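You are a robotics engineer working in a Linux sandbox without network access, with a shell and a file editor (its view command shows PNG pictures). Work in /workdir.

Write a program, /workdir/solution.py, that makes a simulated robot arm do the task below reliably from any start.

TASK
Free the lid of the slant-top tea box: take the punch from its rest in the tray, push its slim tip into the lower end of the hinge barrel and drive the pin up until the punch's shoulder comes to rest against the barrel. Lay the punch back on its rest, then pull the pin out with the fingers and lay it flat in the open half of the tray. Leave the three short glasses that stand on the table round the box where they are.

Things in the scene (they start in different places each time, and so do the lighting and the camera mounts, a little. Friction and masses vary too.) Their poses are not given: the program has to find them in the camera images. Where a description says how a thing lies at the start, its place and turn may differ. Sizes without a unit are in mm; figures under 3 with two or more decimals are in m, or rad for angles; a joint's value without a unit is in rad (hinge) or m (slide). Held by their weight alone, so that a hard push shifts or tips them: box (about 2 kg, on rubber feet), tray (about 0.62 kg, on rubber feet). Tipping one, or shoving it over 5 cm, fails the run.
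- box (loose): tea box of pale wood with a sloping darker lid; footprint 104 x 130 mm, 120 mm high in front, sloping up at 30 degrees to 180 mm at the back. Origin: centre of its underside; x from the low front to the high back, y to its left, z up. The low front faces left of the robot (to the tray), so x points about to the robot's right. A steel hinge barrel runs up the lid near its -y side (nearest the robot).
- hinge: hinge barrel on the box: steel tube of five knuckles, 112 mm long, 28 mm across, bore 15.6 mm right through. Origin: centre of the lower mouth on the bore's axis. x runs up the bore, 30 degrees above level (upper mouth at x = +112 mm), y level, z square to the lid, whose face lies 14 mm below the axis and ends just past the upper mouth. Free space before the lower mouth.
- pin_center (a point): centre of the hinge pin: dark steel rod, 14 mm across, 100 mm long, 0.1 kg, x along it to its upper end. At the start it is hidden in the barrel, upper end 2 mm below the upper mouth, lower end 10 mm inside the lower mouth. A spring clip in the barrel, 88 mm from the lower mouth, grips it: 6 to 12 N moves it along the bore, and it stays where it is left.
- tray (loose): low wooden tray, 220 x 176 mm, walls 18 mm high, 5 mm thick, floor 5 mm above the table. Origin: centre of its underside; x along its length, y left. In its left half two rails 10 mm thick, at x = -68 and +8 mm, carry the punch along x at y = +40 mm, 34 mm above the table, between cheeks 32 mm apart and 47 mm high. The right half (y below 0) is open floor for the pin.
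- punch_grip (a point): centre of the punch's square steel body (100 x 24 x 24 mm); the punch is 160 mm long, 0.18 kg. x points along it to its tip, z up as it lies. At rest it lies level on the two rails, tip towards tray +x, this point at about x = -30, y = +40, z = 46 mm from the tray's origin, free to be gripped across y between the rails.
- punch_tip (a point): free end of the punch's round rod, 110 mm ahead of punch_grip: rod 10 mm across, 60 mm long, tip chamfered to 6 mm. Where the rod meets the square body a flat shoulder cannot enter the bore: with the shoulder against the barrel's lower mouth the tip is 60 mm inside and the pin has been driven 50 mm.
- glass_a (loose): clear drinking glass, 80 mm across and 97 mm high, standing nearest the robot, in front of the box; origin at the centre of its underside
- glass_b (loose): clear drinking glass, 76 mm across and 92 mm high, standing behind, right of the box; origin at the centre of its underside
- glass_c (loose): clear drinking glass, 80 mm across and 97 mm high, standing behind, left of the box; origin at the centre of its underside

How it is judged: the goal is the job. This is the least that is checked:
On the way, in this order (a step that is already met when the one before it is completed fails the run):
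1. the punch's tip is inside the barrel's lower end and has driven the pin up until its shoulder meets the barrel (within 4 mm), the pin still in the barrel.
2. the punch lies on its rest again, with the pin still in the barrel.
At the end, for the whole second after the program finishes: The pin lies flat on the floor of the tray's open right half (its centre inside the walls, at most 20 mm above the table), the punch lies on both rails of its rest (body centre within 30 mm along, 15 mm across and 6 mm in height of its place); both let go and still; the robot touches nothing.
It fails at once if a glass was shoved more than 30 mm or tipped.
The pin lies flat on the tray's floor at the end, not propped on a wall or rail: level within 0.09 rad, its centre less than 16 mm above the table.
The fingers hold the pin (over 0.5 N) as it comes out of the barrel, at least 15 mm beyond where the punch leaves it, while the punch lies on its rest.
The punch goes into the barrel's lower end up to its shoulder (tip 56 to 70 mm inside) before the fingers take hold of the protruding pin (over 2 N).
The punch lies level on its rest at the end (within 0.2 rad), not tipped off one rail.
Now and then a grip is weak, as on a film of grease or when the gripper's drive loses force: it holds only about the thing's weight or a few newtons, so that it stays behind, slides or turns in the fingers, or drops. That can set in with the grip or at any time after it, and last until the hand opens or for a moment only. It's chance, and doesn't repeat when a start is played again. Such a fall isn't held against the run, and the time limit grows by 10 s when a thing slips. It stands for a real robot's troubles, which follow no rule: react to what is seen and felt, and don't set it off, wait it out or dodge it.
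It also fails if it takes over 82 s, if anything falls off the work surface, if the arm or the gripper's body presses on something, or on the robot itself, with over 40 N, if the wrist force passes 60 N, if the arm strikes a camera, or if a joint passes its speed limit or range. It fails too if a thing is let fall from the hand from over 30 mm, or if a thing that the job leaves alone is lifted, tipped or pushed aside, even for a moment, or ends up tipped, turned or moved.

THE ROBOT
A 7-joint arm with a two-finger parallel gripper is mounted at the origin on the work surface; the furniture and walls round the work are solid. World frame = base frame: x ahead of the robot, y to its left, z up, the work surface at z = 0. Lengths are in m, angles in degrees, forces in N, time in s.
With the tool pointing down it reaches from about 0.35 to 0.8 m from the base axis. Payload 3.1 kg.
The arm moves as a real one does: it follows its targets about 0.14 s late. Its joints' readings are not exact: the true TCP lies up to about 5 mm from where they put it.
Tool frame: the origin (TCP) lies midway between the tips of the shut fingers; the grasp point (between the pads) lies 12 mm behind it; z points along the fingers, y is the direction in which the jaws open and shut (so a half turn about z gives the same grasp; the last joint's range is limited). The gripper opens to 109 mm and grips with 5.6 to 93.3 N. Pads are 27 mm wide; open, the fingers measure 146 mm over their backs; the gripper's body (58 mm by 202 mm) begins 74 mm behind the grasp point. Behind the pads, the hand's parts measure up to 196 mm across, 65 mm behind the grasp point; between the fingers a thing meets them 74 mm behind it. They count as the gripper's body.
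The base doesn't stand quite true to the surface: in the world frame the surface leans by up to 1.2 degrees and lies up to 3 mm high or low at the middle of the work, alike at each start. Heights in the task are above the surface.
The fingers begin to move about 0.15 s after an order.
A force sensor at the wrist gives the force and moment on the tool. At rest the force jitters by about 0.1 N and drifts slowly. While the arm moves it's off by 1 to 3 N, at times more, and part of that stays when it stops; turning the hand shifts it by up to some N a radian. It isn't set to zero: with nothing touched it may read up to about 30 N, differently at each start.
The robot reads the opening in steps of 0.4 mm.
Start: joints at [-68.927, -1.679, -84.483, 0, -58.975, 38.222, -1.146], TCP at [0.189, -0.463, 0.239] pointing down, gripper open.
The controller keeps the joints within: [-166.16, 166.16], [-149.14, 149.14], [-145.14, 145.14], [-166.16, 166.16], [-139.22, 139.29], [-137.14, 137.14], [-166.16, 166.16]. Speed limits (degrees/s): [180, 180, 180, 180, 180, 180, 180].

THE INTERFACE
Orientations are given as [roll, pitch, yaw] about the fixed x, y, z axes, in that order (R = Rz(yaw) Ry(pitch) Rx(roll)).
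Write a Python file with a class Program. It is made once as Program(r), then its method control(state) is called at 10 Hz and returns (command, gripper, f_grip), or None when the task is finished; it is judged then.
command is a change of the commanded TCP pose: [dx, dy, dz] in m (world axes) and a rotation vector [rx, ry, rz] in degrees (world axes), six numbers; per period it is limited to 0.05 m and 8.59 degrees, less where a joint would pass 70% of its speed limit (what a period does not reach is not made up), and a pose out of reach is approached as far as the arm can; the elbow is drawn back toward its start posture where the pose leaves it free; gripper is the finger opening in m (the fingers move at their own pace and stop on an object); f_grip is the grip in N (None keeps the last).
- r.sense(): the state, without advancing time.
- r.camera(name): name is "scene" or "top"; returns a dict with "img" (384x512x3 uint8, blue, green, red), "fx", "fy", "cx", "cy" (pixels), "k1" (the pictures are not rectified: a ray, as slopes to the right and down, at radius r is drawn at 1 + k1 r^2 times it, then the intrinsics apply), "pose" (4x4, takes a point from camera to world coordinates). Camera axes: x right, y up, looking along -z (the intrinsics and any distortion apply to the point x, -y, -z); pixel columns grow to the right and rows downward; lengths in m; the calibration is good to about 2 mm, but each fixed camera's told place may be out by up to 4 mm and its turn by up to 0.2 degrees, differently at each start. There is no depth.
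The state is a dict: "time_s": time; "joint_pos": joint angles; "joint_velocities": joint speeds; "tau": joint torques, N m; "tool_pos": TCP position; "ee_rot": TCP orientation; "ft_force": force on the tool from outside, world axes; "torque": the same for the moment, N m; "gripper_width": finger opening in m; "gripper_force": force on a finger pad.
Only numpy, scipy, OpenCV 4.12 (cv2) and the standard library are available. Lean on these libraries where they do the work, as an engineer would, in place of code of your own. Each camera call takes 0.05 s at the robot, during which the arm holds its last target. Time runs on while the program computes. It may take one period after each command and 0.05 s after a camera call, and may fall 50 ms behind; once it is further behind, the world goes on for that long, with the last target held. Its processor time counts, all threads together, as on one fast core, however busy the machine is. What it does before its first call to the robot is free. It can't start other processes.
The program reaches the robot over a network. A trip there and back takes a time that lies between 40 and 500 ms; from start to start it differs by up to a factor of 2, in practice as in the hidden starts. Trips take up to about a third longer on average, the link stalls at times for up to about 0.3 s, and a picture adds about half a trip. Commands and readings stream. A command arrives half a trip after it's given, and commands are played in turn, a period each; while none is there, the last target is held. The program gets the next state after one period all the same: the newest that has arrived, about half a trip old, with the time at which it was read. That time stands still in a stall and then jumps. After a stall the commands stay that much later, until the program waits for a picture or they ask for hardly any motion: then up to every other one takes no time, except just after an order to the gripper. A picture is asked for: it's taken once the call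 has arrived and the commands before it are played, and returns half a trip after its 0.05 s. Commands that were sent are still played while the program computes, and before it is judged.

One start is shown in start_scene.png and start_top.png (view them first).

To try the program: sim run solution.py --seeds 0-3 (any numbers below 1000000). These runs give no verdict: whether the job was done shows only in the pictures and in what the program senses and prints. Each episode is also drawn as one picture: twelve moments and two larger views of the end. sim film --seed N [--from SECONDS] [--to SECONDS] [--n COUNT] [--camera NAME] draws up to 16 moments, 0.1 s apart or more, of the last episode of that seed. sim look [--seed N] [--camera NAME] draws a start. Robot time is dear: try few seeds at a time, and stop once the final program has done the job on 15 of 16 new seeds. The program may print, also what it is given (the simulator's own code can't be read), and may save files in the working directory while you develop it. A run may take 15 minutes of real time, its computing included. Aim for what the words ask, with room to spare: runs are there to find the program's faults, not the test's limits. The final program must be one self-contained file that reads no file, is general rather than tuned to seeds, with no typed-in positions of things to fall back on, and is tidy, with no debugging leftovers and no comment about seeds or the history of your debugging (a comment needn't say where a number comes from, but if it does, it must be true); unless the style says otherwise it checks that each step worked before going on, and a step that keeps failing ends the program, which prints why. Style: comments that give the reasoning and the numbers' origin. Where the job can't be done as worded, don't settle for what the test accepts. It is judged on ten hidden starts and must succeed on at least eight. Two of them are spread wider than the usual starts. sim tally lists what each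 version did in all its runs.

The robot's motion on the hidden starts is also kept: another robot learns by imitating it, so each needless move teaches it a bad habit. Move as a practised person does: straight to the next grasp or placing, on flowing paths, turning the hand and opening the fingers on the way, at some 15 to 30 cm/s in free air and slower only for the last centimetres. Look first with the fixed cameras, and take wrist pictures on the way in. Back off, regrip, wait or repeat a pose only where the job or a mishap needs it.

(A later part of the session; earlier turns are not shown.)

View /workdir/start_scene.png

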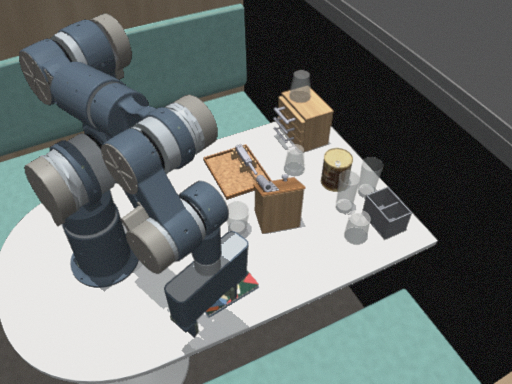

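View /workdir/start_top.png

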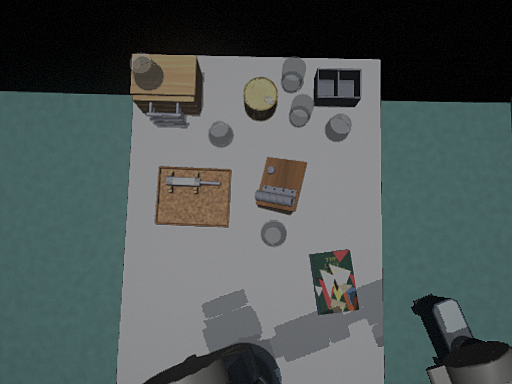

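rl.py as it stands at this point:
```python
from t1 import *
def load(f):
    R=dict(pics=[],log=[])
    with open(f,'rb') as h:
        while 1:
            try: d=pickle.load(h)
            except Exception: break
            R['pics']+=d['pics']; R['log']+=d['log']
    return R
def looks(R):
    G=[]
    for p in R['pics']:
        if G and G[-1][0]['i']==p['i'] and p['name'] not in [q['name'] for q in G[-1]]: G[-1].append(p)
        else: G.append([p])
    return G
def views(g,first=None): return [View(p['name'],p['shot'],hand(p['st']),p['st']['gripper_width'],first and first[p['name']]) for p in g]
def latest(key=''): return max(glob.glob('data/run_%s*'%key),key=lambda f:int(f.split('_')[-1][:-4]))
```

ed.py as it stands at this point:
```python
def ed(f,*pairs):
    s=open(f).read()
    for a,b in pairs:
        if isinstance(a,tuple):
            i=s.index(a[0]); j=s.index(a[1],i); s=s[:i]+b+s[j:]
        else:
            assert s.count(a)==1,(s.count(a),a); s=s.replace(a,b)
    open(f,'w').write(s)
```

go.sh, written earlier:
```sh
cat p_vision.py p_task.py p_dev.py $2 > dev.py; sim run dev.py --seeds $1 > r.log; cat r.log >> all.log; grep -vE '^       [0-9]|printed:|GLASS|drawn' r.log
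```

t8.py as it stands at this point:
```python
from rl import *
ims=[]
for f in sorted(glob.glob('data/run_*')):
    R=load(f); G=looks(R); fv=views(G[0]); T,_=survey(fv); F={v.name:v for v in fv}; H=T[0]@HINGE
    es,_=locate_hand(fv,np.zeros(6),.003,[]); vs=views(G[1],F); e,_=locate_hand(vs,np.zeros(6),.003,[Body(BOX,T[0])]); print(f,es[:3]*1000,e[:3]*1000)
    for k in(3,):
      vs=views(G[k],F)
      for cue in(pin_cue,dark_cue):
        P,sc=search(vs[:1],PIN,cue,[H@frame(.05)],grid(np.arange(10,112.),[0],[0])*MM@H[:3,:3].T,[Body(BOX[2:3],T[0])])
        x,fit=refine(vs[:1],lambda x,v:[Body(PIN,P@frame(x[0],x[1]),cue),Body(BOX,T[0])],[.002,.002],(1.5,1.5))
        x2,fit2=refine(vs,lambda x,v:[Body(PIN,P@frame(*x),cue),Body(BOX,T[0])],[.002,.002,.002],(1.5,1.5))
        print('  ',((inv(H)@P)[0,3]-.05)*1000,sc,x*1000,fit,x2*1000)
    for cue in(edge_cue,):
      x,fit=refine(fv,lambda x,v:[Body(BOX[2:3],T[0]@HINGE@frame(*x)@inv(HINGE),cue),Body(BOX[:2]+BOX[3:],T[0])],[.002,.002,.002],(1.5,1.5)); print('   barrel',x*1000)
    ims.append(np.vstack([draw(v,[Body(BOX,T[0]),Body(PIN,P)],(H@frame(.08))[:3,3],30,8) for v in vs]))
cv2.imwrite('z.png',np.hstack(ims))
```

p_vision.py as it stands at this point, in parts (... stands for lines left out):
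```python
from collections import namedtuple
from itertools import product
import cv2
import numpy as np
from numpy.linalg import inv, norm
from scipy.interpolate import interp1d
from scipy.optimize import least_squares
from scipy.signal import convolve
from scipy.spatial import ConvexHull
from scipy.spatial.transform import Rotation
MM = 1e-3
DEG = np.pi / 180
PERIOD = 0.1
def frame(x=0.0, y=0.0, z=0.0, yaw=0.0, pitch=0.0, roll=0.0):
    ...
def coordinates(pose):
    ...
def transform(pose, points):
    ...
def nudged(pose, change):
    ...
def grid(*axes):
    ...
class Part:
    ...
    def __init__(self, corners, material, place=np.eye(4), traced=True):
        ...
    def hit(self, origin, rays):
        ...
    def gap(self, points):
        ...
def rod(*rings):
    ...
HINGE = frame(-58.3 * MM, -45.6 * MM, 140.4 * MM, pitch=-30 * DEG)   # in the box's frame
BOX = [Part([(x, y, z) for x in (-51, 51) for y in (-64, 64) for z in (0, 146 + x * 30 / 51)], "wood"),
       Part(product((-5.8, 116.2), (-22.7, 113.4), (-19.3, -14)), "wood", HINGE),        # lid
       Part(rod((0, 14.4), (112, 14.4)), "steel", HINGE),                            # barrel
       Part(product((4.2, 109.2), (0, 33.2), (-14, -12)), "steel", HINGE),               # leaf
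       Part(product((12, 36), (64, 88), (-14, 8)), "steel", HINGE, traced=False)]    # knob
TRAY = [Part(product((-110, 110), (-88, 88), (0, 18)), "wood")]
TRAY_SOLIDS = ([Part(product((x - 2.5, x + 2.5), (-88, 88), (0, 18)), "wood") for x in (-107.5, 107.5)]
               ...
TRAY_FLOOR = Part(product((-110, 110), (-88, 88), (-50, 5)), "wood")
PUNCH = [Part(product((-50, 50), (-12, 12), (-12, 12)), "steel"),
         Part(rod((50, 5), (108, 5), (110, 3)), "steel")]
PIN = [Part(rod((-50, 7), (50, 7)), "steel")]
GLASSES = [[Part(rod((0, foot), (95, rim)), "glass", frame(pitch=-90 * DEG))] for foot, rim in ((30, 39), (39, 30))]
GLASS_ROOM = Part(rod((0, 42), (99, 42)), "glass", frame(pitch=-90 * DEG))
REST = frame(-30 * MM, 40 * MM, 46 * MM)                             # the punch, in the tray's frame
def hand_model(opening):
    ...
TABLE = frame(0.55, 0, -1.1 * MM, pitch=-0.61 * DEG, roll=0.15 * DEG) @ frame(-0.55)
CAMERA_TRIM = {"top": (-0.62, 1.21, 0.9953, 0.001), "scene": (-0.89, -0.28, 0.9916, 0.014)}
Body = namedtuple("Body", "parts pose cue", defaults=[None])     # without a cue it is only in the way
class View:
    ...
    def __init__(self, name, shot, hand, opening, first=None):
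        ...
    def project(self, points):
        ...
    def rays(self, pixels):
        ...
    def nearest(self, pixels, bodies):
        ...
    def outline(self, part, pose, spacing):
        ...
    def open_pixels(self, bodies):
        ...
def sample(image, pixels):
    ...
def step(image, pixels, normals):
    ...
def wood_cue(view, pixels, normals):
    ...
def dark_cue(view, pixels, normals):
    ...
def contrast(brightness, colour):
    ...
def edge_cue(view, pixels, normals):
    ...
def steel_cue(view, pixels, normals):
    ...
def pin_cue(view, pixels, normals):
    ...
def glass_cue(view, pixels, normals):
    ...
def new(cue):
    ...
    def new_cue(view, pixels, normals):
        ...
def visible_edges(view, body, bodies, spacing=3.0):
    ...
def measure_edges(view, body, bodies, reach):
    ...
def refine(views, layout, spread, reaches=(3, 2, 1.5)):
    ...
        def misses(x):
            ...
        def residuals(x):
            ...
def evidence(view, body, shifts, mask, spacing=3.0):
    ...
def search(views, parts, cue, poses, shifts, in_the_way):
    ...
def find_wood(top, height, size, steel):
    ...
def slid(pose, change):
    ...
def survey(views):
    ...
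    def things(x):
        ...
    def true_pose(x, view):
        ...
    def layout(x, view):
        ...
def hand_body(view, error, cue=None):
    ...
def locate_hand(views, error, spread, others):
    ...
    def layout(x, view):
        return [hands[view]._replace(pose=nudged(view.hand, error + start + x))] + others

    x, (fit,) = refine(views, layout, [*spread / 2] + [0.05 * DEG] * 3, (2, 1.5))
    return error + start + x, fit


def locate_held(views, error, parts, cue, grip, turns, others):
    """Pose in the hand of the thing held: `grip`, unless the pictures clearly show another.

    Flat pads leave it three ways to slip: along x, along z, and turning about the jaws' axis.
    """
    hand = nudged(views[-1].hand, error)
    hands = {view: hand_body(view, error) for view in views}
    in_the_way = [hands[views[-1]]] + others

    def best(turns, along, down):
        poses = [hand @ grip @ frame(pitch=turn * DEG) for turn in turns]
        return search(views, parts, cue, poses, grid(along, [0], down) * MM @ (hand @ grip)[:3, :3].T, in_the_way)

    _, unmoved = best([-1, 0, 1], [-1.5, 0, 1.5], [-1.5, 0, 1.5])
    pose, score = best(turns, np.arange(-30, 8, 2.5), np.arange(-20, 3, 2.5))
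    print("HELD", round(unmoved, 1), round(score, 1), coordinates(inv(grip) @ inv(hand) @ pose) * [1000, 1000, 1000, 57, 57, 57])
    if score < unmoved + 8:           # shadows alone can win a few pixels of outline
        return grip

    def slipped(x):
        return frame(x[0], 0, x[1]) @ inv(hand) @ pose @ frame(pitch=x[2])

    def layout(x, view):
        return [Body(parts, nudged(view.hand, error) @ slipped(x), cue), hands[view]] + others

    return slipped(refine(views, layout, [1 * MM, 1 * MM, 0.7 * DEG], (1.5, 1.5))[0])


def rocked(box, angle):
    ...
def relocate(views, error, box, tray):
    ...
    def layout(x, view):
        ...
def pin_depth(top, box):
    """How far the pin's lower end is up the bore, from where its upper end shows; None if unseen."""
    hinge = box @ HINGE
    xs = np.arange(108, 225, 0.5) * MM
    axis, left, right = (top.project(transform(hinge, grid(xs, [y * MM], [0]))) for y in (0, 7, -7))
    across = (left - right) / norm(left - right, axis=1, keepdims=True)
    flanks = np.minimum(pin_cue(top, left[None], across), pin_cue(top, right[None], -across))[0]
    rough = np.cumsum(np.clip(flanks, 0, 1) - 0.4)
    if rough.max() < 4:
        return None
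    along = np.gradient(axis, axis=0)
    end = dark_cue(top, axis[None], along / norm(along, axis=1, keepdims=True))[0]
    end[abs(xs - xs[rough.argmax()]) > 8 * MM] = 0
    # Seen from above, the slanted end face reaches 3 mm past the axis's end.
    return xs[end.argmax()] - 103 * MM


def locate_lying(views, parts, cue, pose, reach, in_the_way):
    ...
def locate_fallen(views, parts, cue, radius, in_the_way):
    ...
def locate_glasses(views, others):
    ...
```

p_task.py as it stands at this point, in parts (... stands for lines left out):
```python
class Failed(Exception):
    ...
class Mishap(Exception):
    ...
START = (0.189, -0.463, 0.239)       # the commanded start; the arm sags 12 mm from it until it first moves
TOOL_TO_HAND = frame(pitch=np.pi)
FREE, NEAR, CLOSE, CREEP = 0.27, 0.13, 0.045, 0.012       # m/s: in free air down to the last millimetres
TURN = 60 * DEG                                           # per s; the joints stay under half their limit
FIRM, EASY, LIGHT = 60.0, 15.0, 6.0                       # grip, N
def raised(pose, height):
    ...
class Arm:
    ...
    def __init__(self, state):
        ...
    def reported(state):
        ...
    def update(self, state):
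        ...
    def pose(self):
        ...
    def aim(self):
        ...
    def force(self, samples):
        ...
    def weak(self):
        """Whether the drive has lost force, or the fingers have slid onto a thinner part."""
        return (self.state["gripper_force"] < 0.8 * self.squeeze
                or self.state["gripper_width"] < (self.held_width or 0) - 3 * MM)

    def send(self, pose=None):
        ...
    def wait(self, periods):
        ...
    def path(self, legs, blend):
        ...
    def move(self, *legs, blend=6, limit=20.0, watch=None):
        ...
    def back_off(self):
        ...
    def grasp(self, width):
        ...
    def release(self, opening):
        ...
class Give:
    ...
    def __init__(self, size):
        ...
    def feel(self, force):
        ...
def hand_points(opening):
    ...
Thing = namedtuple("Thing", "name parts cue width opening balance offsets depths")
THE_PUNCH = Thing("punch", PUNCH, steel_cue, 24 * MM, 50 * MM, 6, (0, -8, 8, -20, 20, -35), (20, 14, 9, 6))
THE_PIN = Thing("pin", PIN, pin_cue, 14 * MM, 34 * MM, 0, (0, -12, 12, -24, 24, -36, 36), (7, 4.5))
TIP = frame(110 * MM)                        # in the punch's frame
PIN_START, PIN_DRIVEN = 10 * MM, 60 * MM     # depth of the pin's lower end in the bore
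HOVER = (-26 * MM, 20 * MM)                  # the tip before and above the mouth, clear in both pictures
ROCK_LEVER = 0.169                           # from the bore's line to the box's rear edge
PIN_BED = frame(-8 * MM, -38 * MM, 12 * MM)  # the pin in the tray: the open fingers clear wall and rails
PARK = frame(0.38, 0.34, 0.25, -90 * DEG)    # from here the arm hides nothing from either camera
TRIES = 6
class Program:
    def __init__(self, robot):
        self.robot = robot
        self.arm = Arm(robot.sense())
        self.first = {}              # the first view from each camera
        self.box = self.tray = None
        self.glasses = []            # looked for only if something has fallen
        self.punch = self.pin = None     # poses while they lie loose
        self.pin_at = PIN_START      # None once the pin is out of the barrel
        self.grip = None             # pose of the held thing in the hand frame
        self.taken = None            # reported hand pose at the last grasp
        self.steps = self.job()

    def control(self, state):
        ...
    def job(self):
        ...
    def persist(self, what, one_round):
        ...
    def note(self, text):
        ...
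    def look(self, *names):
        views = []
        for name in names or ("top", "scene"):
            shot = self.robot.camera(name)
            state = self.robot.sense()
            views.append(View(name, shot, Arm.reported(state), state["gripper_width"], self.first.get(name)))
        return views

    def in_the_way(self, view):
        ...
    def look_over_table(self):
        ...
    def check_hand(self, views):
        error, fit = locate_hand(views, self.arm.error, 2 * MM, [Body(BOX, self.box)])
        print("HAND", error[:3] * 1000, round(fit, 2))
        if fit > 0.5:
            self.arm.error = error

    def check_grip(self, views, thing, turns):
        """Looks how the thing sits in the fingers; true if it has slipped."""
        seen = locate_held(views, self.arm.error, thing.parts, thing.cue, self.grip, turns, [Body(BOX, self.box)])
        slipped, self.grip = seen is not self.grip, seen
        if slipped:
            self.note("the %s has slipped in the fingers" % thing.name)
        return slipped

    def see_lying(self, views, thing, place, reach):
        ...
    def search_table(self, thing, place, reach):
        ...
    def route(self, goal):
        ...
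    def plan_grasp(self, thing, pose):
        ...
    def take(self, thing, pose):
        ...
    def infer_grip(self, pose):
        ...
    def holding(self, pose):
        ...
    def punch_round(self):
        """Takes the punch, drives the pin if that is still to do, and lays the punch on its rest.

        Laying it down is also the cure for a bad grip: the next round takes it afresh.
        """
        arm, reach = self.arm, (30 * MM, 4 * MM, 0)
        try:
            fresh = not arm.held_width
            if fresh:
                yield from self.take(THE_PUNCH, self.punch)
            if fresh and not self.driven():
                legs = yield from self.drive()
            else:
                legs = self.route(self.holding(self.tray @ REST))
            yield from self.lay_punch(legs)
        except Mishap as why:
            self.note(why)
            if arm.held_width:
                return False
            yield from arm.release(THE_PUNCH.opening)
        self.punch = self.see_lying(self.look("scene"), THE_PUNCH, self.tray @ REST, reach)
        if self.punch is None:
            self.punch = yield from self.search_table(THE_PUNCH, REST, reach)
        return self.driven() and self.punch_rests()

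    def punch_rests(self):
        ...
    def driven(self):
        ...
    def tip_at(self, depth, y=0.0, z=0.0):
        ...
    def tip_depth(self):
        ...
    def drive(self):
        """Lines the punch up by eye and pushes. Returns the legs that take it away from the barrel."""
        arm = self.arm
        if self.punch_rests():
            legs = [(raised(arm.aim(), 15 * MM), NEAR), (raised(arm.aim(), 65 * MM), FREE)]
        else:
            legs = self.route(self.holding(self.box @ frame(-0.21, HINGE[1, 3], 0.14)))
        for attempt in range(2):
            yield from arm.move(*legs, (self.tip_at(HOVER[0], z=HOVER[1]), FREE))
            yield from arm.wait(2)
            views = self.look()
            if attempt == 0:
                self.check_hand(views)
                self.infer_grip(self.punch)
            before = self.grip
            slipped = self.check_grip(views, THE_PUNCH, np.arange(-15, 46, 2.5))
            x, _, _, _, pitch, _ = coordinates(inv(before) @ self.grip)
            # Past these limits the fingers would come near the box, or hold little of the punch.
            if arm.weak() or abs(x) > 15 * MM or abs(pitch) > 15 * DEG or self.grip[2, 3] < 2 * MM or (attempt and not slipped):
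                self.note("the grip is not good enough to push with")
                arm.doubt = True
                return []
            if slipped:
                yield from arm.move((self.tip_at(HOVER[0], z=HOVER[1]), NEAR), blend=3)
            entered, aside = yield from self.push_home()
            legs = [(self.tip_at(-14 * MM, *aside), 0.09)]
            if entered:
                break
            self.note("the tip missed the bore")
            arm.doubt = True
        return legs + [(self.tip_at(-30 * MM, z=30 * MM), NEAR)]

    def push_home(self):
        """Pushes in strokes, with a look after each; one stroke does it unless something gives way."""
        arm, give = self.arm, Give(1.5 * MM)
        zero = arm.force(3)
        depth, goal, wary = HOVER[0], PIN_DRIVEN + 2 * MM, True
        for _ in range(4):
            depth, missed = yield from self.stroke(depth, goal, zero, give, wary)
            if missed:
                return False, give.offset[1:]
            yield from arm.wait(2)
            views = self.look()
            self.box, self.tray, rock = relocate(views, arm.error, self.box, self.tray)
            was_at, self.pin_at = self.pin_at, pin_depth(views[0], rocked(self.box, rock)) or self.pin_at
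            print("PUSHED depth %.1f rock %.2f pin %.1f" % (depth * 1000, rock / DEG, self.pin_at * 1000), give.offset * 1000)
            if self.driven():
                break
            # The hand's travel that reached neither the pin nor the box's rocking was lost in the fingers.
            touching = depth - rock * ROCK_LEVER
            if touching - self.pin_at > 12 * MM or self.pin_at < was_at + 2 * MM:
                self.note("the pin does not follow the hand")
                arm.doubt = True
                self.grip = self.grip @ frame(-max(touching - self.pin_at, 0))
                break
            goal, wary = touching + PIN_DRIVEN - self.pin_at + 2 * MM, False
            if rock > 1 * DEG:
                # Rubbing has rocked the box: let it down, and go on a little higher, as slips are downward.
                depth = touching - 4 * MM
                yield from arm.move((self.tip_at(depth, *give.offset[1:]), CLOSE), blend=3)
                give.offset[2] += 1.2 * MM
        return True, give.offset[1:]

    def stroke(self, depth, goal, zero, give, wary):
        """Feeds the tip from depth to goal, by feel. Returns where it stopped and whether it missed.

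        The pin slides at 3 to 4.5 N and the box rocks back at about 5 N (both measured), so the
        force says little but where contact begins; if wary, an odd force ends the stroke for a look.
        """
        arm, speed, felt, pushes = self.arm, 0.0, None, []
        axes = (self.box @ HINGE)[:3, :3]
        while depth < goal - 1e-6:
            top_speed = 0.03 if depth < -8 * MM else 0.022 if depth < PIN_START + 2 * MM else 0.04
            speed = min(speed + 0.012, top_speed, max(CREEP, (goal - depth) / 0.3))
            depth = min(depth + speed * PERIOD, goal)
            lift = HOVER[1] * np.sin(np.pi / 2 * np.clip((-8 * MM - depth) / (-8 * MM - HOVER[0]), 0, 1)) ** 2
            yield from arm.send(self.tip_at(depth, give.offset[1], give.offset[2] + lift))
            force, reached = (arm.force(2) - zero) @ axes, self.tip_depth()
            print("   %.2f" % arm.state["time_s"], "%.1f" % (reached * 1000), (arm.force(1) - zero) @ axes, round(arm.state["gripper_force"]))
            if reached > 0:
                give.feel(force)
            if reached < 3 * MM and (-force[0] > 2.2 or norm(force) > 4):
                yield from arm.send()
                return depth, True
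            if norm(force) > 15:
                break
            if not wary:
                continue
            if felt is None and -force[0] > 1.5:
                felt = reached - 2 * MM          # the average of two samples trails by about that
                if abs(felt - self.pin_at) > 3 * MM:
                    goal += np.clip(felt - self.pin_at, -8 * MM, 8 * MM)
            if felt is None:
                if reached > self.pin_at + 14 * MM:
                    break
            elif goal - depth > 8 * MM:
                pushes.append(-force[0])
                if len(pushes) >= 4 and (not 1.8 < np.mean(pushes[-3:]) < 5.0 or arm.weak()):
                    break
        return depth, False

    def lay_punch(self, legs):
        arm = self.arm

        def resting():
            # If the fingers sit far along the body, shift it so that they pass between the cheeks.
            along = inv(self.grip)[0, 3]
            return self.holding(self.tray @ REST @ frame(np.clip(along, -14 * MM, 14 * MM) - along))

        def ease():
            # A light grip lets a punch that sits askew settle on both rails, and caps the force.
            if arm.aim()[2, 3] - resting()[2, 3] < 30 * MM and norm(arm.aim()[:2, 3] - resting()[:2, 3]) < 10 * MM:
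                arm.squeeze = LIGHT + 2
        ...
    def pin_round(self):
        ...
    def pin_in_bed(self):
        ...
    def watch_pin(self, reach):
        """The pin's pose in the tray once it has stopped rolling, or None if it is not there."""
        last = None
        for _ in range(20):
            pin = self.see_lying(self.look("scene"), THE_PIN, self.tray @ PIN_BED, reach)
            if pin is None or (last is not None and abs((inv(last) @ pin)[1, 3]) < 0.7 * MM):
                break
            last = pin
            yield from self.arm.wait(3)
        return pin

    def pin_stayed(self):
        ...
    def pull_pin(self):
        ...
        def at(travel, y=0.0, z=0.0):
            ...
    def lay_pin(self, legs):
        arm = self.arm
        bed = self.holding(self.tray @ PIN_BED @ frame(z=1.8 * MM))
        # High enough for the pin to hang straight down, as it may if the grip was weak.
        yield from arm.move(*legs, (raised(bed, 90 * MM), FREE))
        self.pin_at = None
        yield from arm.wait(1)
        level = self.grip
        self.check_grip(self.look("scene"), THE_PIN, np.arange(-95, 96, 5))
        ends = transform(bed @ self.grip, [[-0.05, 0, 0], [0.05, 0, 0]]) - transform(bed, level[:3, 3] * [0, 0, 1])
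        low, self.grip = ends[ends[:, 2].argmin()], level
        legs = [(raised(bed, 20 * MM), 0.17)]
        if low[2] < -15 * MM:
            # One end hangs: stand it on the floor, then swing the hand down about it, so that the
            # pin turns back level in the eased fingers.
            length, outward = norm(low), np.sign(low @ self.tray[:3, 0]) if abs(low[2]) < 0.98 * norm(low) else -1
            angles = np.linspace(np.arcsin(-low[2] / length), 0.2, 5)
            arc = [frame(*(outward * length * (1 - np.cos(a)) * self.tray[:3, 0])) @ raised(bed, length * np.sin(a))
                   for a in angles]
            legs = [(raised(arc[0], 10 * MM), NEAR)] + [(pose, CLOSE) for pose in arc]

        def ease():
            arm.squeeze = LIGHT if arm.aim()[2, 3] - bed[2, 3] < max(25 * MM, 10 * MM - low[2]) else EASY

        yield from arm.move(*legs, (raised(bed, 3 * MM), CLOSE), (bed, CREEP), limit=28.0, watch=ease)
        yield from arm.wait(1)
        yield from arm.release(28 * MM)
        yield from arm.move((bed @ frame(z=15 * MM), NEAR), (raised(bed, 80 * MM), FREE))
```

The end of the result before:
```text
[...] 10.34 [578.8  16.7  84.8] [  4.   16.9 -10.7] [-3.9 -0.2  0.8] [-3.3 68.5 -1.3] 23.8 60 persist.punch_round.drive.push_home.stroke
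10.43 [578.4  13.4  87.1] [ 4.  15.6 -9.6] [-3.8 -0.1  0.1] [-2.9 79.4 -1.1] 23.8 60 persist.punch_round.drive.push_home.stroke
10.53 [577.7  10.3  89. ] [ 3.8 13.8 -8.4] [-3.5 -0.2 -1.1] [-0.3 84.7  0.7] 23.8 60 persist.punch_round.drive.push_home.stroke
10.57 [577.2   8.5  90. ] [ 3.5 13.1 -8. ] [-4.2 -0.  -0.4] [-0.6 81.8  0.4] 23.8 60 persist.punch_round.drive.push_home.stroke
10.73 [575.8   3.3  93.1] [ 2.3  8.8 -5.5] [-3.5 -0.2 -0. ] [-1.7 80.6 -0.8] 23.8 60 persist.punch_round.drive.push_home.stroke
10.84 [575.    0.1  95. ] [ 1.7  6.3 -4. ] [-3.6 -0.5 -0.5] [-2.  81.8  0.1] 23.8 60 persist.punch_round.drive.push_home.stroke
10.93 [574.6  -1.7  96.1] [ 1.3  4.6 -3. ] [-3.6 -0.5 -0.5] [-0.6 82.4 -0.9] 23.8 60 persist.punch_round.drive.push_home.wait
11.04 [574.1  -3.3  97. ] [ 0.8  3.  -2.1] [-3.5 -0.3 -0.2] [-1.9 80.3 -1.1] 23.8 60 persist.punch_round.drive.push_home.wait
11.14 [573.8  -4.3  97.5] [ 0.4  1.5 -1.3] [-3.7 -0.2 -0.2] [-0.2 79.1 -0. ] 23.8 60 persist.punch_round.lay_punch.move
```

```bash
cd /workdir; cat > sh.py <<'E'
from rl import *
for f in sorted(glob.glob('data/run_*'),key=lambda f:f[-10:]):
    R=load(f); L=R['log']; s=[i for i,l in enumerate(L) if l['where'].endswith('stroke')]
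    if not s: continue
    i=s[-1]; ax=hand(L[i])[:3,0]; F=lambda l:-l['ft_force']@ax
    pl=np.mean([F(l) for l in L[i-9:i-2]]); end=[F(p['st']) for p in R['pics'] if i<p['i']<i+5]+[F(l) for l in L[i+4:i+6]]
    rel=[l for l in L if 'lay_pin.release' in l['where']][-1]; T=transform(inv(TABLE),rel['tool_pos'])
    held=[(round(l['time_s'],1),round(l['gripper_force'])) for l in L if l['opening']==0 and 'grasp' not in l['where'] and l['squeeze']==60 and l['gripper_force']<48 and l['gripper_width']>.005]
    print(f[9:16],'shoulder rise %.1f'%(np.mean(end)-pl),'| release z %.1f Fz %.1f'%(T[2]*1000-5,rel['ft_force'][2]-L[-1]['ft_force'][2]),'| dips',held)
E
python3 sh.py; sed -n '/def drive/,/def lay_punch/p' p_task.py | head -5
```

```text
0.34216 shoulder rise 2.1 | release z 0.8 Fz 16.9 | dips []
0.37243 shoulder rise 1.1 | release z 1.1 Fz 18.8 | dips []
0.34482 shoulder rise 1.3 | release z 0.9 Fz 8.5 | dips []
0.36985 shoulder rise 2.3 | release z 1.2 Fz -1.3 | dips []
0.34818 shoulder rise 1.4 | release z 0.9 Fz -0.8 | dips [(6.3, 18)]
0.35819 shoulder rise 1.9 | release z 1.2 Fz -0.0 | dips [(19.1, 45), (19.2, 3), (19.3, 2), (19.4, 2), (19.5, 2), (19.6, 2), (19.7, 2), (19.8, 2), (19.9, 2), (20.0, 1)]
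0.35138 shoulder rise -0.3 | release z 1.3 Fz -0.5 | dips [(8.1, 34), (8.2, 34), (8.2, 34), (8.3, 34), (8.4, 34), (8.6, 34), (8.7, 34), (8.8, 34), (8.8, 34), (9.0, 34), (9.1, 34), (9.2, 34), (9.3, 34), (9.4, 34), (9.5, 34), (9.6, 34)]
0.34621 shoulder rise 1.3 | release z 1.3 Fz -1.1 | dips []
0.34860 shoulder rise 2.1 | release z 1.1 Fz -0.7 | dips []
0.36801 shoulder rise 1.6 | release z 1.2 Fz -1.2 | dips []
0.33977 shoulder rise 1.6 | release z 1.0 Fz 3.8 | dips [(5.9, 17), (6.0, 14), (6.1, 14), (6.2, 14), (19.6, 25)]
0.34468 shoulder rise 2.2 | release z 1.2 Fz 0.9 | dips [(21.6, 12)]
0.34981 shoulder rise 1.4 | release z 1.1 Fz -0.9 | dips [(5.6, 20), (5.7, 12), (5.8, 12), (5.9, 12), (6.0, 12), (6.1, 12)]
0.37581 shoulder rise 1.5 | release z 1.4 Fz -1.0 | dips []
0.36835 shoulder rise -0.0 | release z 1.5 Fz -0.8 | dips []
0.37301 shoulder rise 2.0 | release z 1.1 Fz -0.3 | dips []
0.35296 shoulder rise 1.4 | release z 1.3 Fz 0.8 | dips []
    def driven(self):
        return self.pin_at > PIN_DRIVEN - 2.6 * MM

    def tip_at(self, depth, y=0.0, z=0.0):
        # The rod has 2.8 mm of play, but the body clears the lid's lip by only 2 mm: aim 0.4 mm high.
```

```bash
cd /workdir; python3 - <<'E'
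from ed import ed
ed('p_vision.py',
("def locate_held(views, error, parts, cue, grip, turns, others):","def locate_held(views, error, parts, cue, grip, turns, margin, others):"),
('''unless the pictures clearly show another.
''','''unless another has `margin` more evidence.
'''),
("    if score < unmoved + 8:           # shadows alone can win a few pixels of outline\n","    if score < unmoved + margin:\n"),
("    # Seen from above, the slanted end face reaches 3 mm past the axis's end.\n    return xs[end.argmax()] - 103 * MM","    # The slanted end face shows 2.3 mm past the axis's end (measured on pins driven to the shoulder).\n    return xs[end.argmax()] - 102.3 * MM"))
ed('p_task.py',
("< 0.8 * self.squeeze","< 0.88 * self.squeeze"),
("            state = self.robot.sense()\n","            state = self.robot.sense()\n            self.arm.update(state)\n"),
("locate_hand(views, self.arm.error, 2 * MM,","locate_hand(views, self.arm.error * [1, 1, 0, 0, 0, 0], 2 * MM,"),
("        seen = locate_held(views, self.arm.error, thing.parts, thing.cue, self.grip, turns, [Body(BOX, self.box)])\n",
'''        # The rod's own shadow was seen to win up to 8 pixels of outline for a wrong pose.
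        seen = locate_held(views, self.arm.error, thing.parts, thing.cue, self.grip, turns,
                           9 if self.arm.doubt else 13, [Body(BOX, self.box)])
'''),
("        self.pin_at = PIN_START ","        self.driven = False          # whether the shoulder has met the barrel\n        self.pin_at = PIN_START "),
("if fresh and not self.driven():","if fresh and not self.driven:"),
("return self.driven() and self.punch","return self.driven and self.punch"),
(("    def driven(self)","    def tip_at"),""),
(("        for attempt in range(2):","    def lay_punch"),'''        yield from arm.move(*legs, (self.tip_at(HOVER[0], z=HOVER[1]), FREE))
        yield from arm.wait(2)
        views = self.look()
        self.check_hand(views)
        self.infer_grip(self.punch)
        before = self.grip
        if self.check_grip(views, THE_PUNCH, np.arange(-15, 46, 2.5)):
            arm.doubt = True
        x, _, _, _, pitch, _ = coordinates(inv(before) @ self.grip)
        # Past these limits the fingers would come near the box, or hold little of the punch.
        if arm.weak() or abs(x) > 15 * MM or abs(pitch) > 15 * DEG or self.grip[2, 3] < 2 * MM:
            self.note("the grip is not good enough to push with")
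            return []
        if self.grip is not before:
            yield from arm.move((self.tip_at(HOVER[0], z=HOVER[1]), NEAR), blend=3)
        give = Give(1.5 * MM)
        yield from self.push_home(give)
        return [(self.tip_at(-14 * MM, *give.offset[1:]), 0.09), (self.tip_at(-30 * MM, z=30 * MM), NEAR)]

    def push_home(self, give):
        """Pushes in strokes, with a look after each. One stroke does it unless something gives way."""
        arm, axis = self.arm, (self.box @ HINGE)[:3, 0]
        zero, pushes = arm.force(3), []
        depth, goal, may_miss = HOVER[0], PIN_DRIVEN + PAST, True
        for _ in range(5):
            depth, missed = yield from self.stroke(depth, goal, zero, give, pushes)
            if missed:
                self.note("the tip missed the bore")
                arm.doubt = True
                if not may_miss or arm.weak():
                    return
                # A slip too small to see is downward, and the bore takes the tip within 4.8 mm.
                depth, may_miss, self.grip = -8 * MM, False, frame(z=-6.5 * MM) @ self.grip
                yield from arm.move((self.tip_at(depth, z=-6.5 * MM), 0.08), (self.tip_at(depth), CLOSE), blend=3)
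                yield from arm.wait(1)
                continue
            yield from arm.wait(2)
            views = self.look()
            self.box, self.tray, rock = relocate(views, arm.error, self.box, self.tray)
            was_at, self.pin_at = self.pin_at, pin_depth(views[0], rocked(self.box, rock)) or self.pin_at
            rise = (zero - arm.force(2)) @ axis - np.median(pushes or [np.inf])
            print("PUSHED depth %.1f rock %.2f pin %.1f rise %.1f" % (depth * 1000, rock / DEG, self.pin_at * 1000, rise), give.offset * 1000)
            # The pin is read to about 1 mm. The shoulder shows as 1.1 to 2.3 N more than the sliding
            # pin took (measured), or by rocking the box, or in that the pin goes no further.
            nearly = PIN_DRIVEN - 2.4 * MM
            if self.pin_at > nearly and (rise > 0.7 or rock > 0.5 * DEG or was_at > nearly):
                self.driven = True
                return
            # The hand's travel that reached neither the pin nor the box's rocking was lost in the fingers.
            touching = depth - rock * ROCK_LEVER
            lost = touching - self.pin_at
            if lost > 12 * MM or arm.weak() or self.pin_at < min(was_at + 2 * MM, nearly):
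                self.note("the pin does not follow the hand")
                arm.doubt = True
                self.grip = self.grip @ frame(-max(lost, 0))
                return
            goal = touching + max(PIN_DRIVEN - self.pin_at, 1 * MM) + PAST
            if rock > 1 * DEG:
                # Rubbing has rocked the box: let it down, and go on a little higher.
                depth = touching - 4 * MM
                yield from arm.move((self.tip_at(depth, *give.offset[1:]), CLOSE), blend=3)
                yield from arm.wait(1)
                give.offset[2] += 1.2 * MM

    def stroke(self, depth, goal, zero, give, pushes):
        """Feeds the tip from depth to goal, by feel. Returns where it stopped and whether it missed.

        The pin slides at 2.5 to 4.5 N and the box rocks back at about 5 N (both measured), so the
        force tells little but where contact begins. It is collected in `pushes`; on the way in, an
        odd one ends the stroke early for a look.
        """
        arm, speed, felt = self.arm, 0.0, False
        axes, entering = (self.box @ HINGE)[:3, :3], depth < 0
        while depth < goal - 1e-6:
            top_speed = 0.03 if depth < -8 * MM else 0.022 if depth < PIN_START + 2 * MM else 0.04
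            speed = min(speed + 0.012, top_speed, max(CREEP, (goal - depth) / 0.3))
            depth = min(depth + speed * PERIOD, goal)
            lift = HOVER[1] * np.sin(np.pi / 2 * np.clip((depth + 8 * MM) / (HOVER[0] + 8 * MM), 0, 1)) ** 2
            yield from arm.send(self.tip_at(depth, give.offset[1], give.offset[2] + lift))
            force, reached = (arm.force(2) - zero) @ axes, self.tip_depth()
            print("   %.2f" % arm.state["time_s"], "%.1f" % (reached * 1000), (arm.force(1) - zero) @ axes, round(arm.state["gripper_force"]))
            if reached > 0:
                give.feel(force)
            if reached < 3 * MM and (-force[0] > 2.2 or norm(force) > 4):
                yield from arm.send()
                return depth, True
            if norm(force) > 15:
                break
            if not entering:
                continue
            if felt:
                pushes.append(-force[0])
                odd = len(pushes) >= 4 and not 1.8 < np.mean(pushes[-3:]) < 5.0
                if (odd or arm.weak()) and goal - depth > 8 * MM:
                    break
            elif -force[0] > 1.5:
                # Feeling the pin far from where it is means that the punch has slid along the fingers.
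                felt, off = True, reached - 1.5 * MM - self.pin_at
                if abs(off) > 4 * MM and arm.doubt:
                    goal += np.clip(off, -8 * MM, 8 * MM)
            elif reached > self.pin_at + 14 * MM:
                break
        return depth, False

'''),
("HOVER = (","PAST = 2.3 * MM                              # aimed past the shoulder's contact; rocks the box under 1 degree\nHOVER = ("),
("frame(z=1.8 * MM))\n        # High","frame(z=2.5 * MM))\n        # High"),
("[1, 3]) < 0.7 * MM","[1, 3]) < 1.2 * MM"),
)
E
cat > inj.py <<'E'


# development only: lets go of the held thing at a chosen moment
import json
_Q = Program
class Program(_Q):
    PLAN = json.load(open('/workdir/inj.json'))
    def control(s, st):
        out = _Q.control(s, st)
        if not hasattr(s, 'todo'):
            n = int(open('/workdir/inj.n').read()); s.todo = s.PLAN.get('%.3f' % s.rec['pics'][0]['shot']['pose'][0][3], s.PLAN['any']); s.cnt = 0; s.open = 0
        w = s.rec['log'][-1]['where']
        if s.todo and w.endswith(s.todo[0]):
            s.cnt += 1
            if s.cnt >= s.todo[1]: s.open = s.todo[2]; print('INJECT', s.todo, st['time_s']); s.todo = None
        if s.open and out is not None:
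            s.open -= 1; out = (out[0], (s.arm.held_width or .02) + .006, out[2])
        return out
E
echo 0 > inj.n; echo '{"any":["drive.move",12,3]}' > inj.json; sh go.sh 24 inj.py
```

```text
seed 24: ran (64.17 s, 2.5 s of it while the program computed)
  peaks (forces smoothed over 0.04 s; joint_speed as a share of its limit): {'wrist_N': 14.96, 'joint_speed': 0.47}
    key 0.36911
    INJECT ['drive.move', 12, 3] 6.5083
    HAND [-0.2  6.4  0.2] 0.88
    HELD -4.5 13.0 [  0.   -0.  -20.   -0.   44.8  -0. ]
    7.6 s: the punch has slipped in the fingers
    7.6 s: the grip is not good enough to push with
    7.8 s: the fingers lost their hold
    LYING -6.8 0.12 [-13.   -0.8   0.    0.9]
    LYING -69.5 0.03 [-28.1  -2.2  -0.    0.3]
    FALLEN [518.6 -10.7  40.6  91.5  -0.1  -0.6] 43.994923
    FALLEN [328.  272.2  12.3  46.7  11.4  -0.3] 17.52161
    FALLEN [ 838.8 -287.    31.3   27.8   23.3   -0.2] -17.385315
    FALLEN [518.6  -0.8  40.6 -87.5   0.1   0.6] 29.79948
    HAND [-0.3  6.1 -0.5] 0.82
    HELD 10.3 22.7 [  5.    0.  -17.5  -0.   -5.    0. ]
    22.6 s: the tip missed the bore
    23.9 s: the tip missed the bore
    HELD 11.4 17.7 [ -2.5   0.  -12.5  -0.   14.9  -0. ]
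    LYING 15.1 0.79 [3.2 0.7 0.  1.2]
    LYING 35.5 0.49 [30.4  0.8  0.  -1. ]
    FALLEN [607.8 139.7  29.9  81.8 -18.1  -0.6] 124.93747
    FALLEN [605.8 137.   35.9 -99.5   0.3   0.6] 72.39283
    FALLEN [ 620.3  178.2   12.1 -104.6  -11.6    0.6] 64.25798
    FALLEN [596.6 105.1  44.7  81.8 -18.1  -0.6] 77.21015
    HAND [-1.   6.7 -0.6] 0.78
    HELD 50.8 52.1 [ 2.5 -0.  -2.5  0.  -2.5  0. ]
    PUSHED depth 62.3 rock 1.29 pin 59.7 rise 2.6 [0. 0. 0.]
    LYING 31.2 1.0 [ 1.5 -1.   0.   0.7]
    HELD 4.9 6.3 [ -5.    0.  -20.   -0.  -19.9   0. ]
    LYING 27.5 0.88 [ 3.4 -3.   0.  -0.4]
    LYING 27.7 0.94 [ 3.4 -3.  -0.  -0.1]
    Done at 62.8 s.
1 run
```

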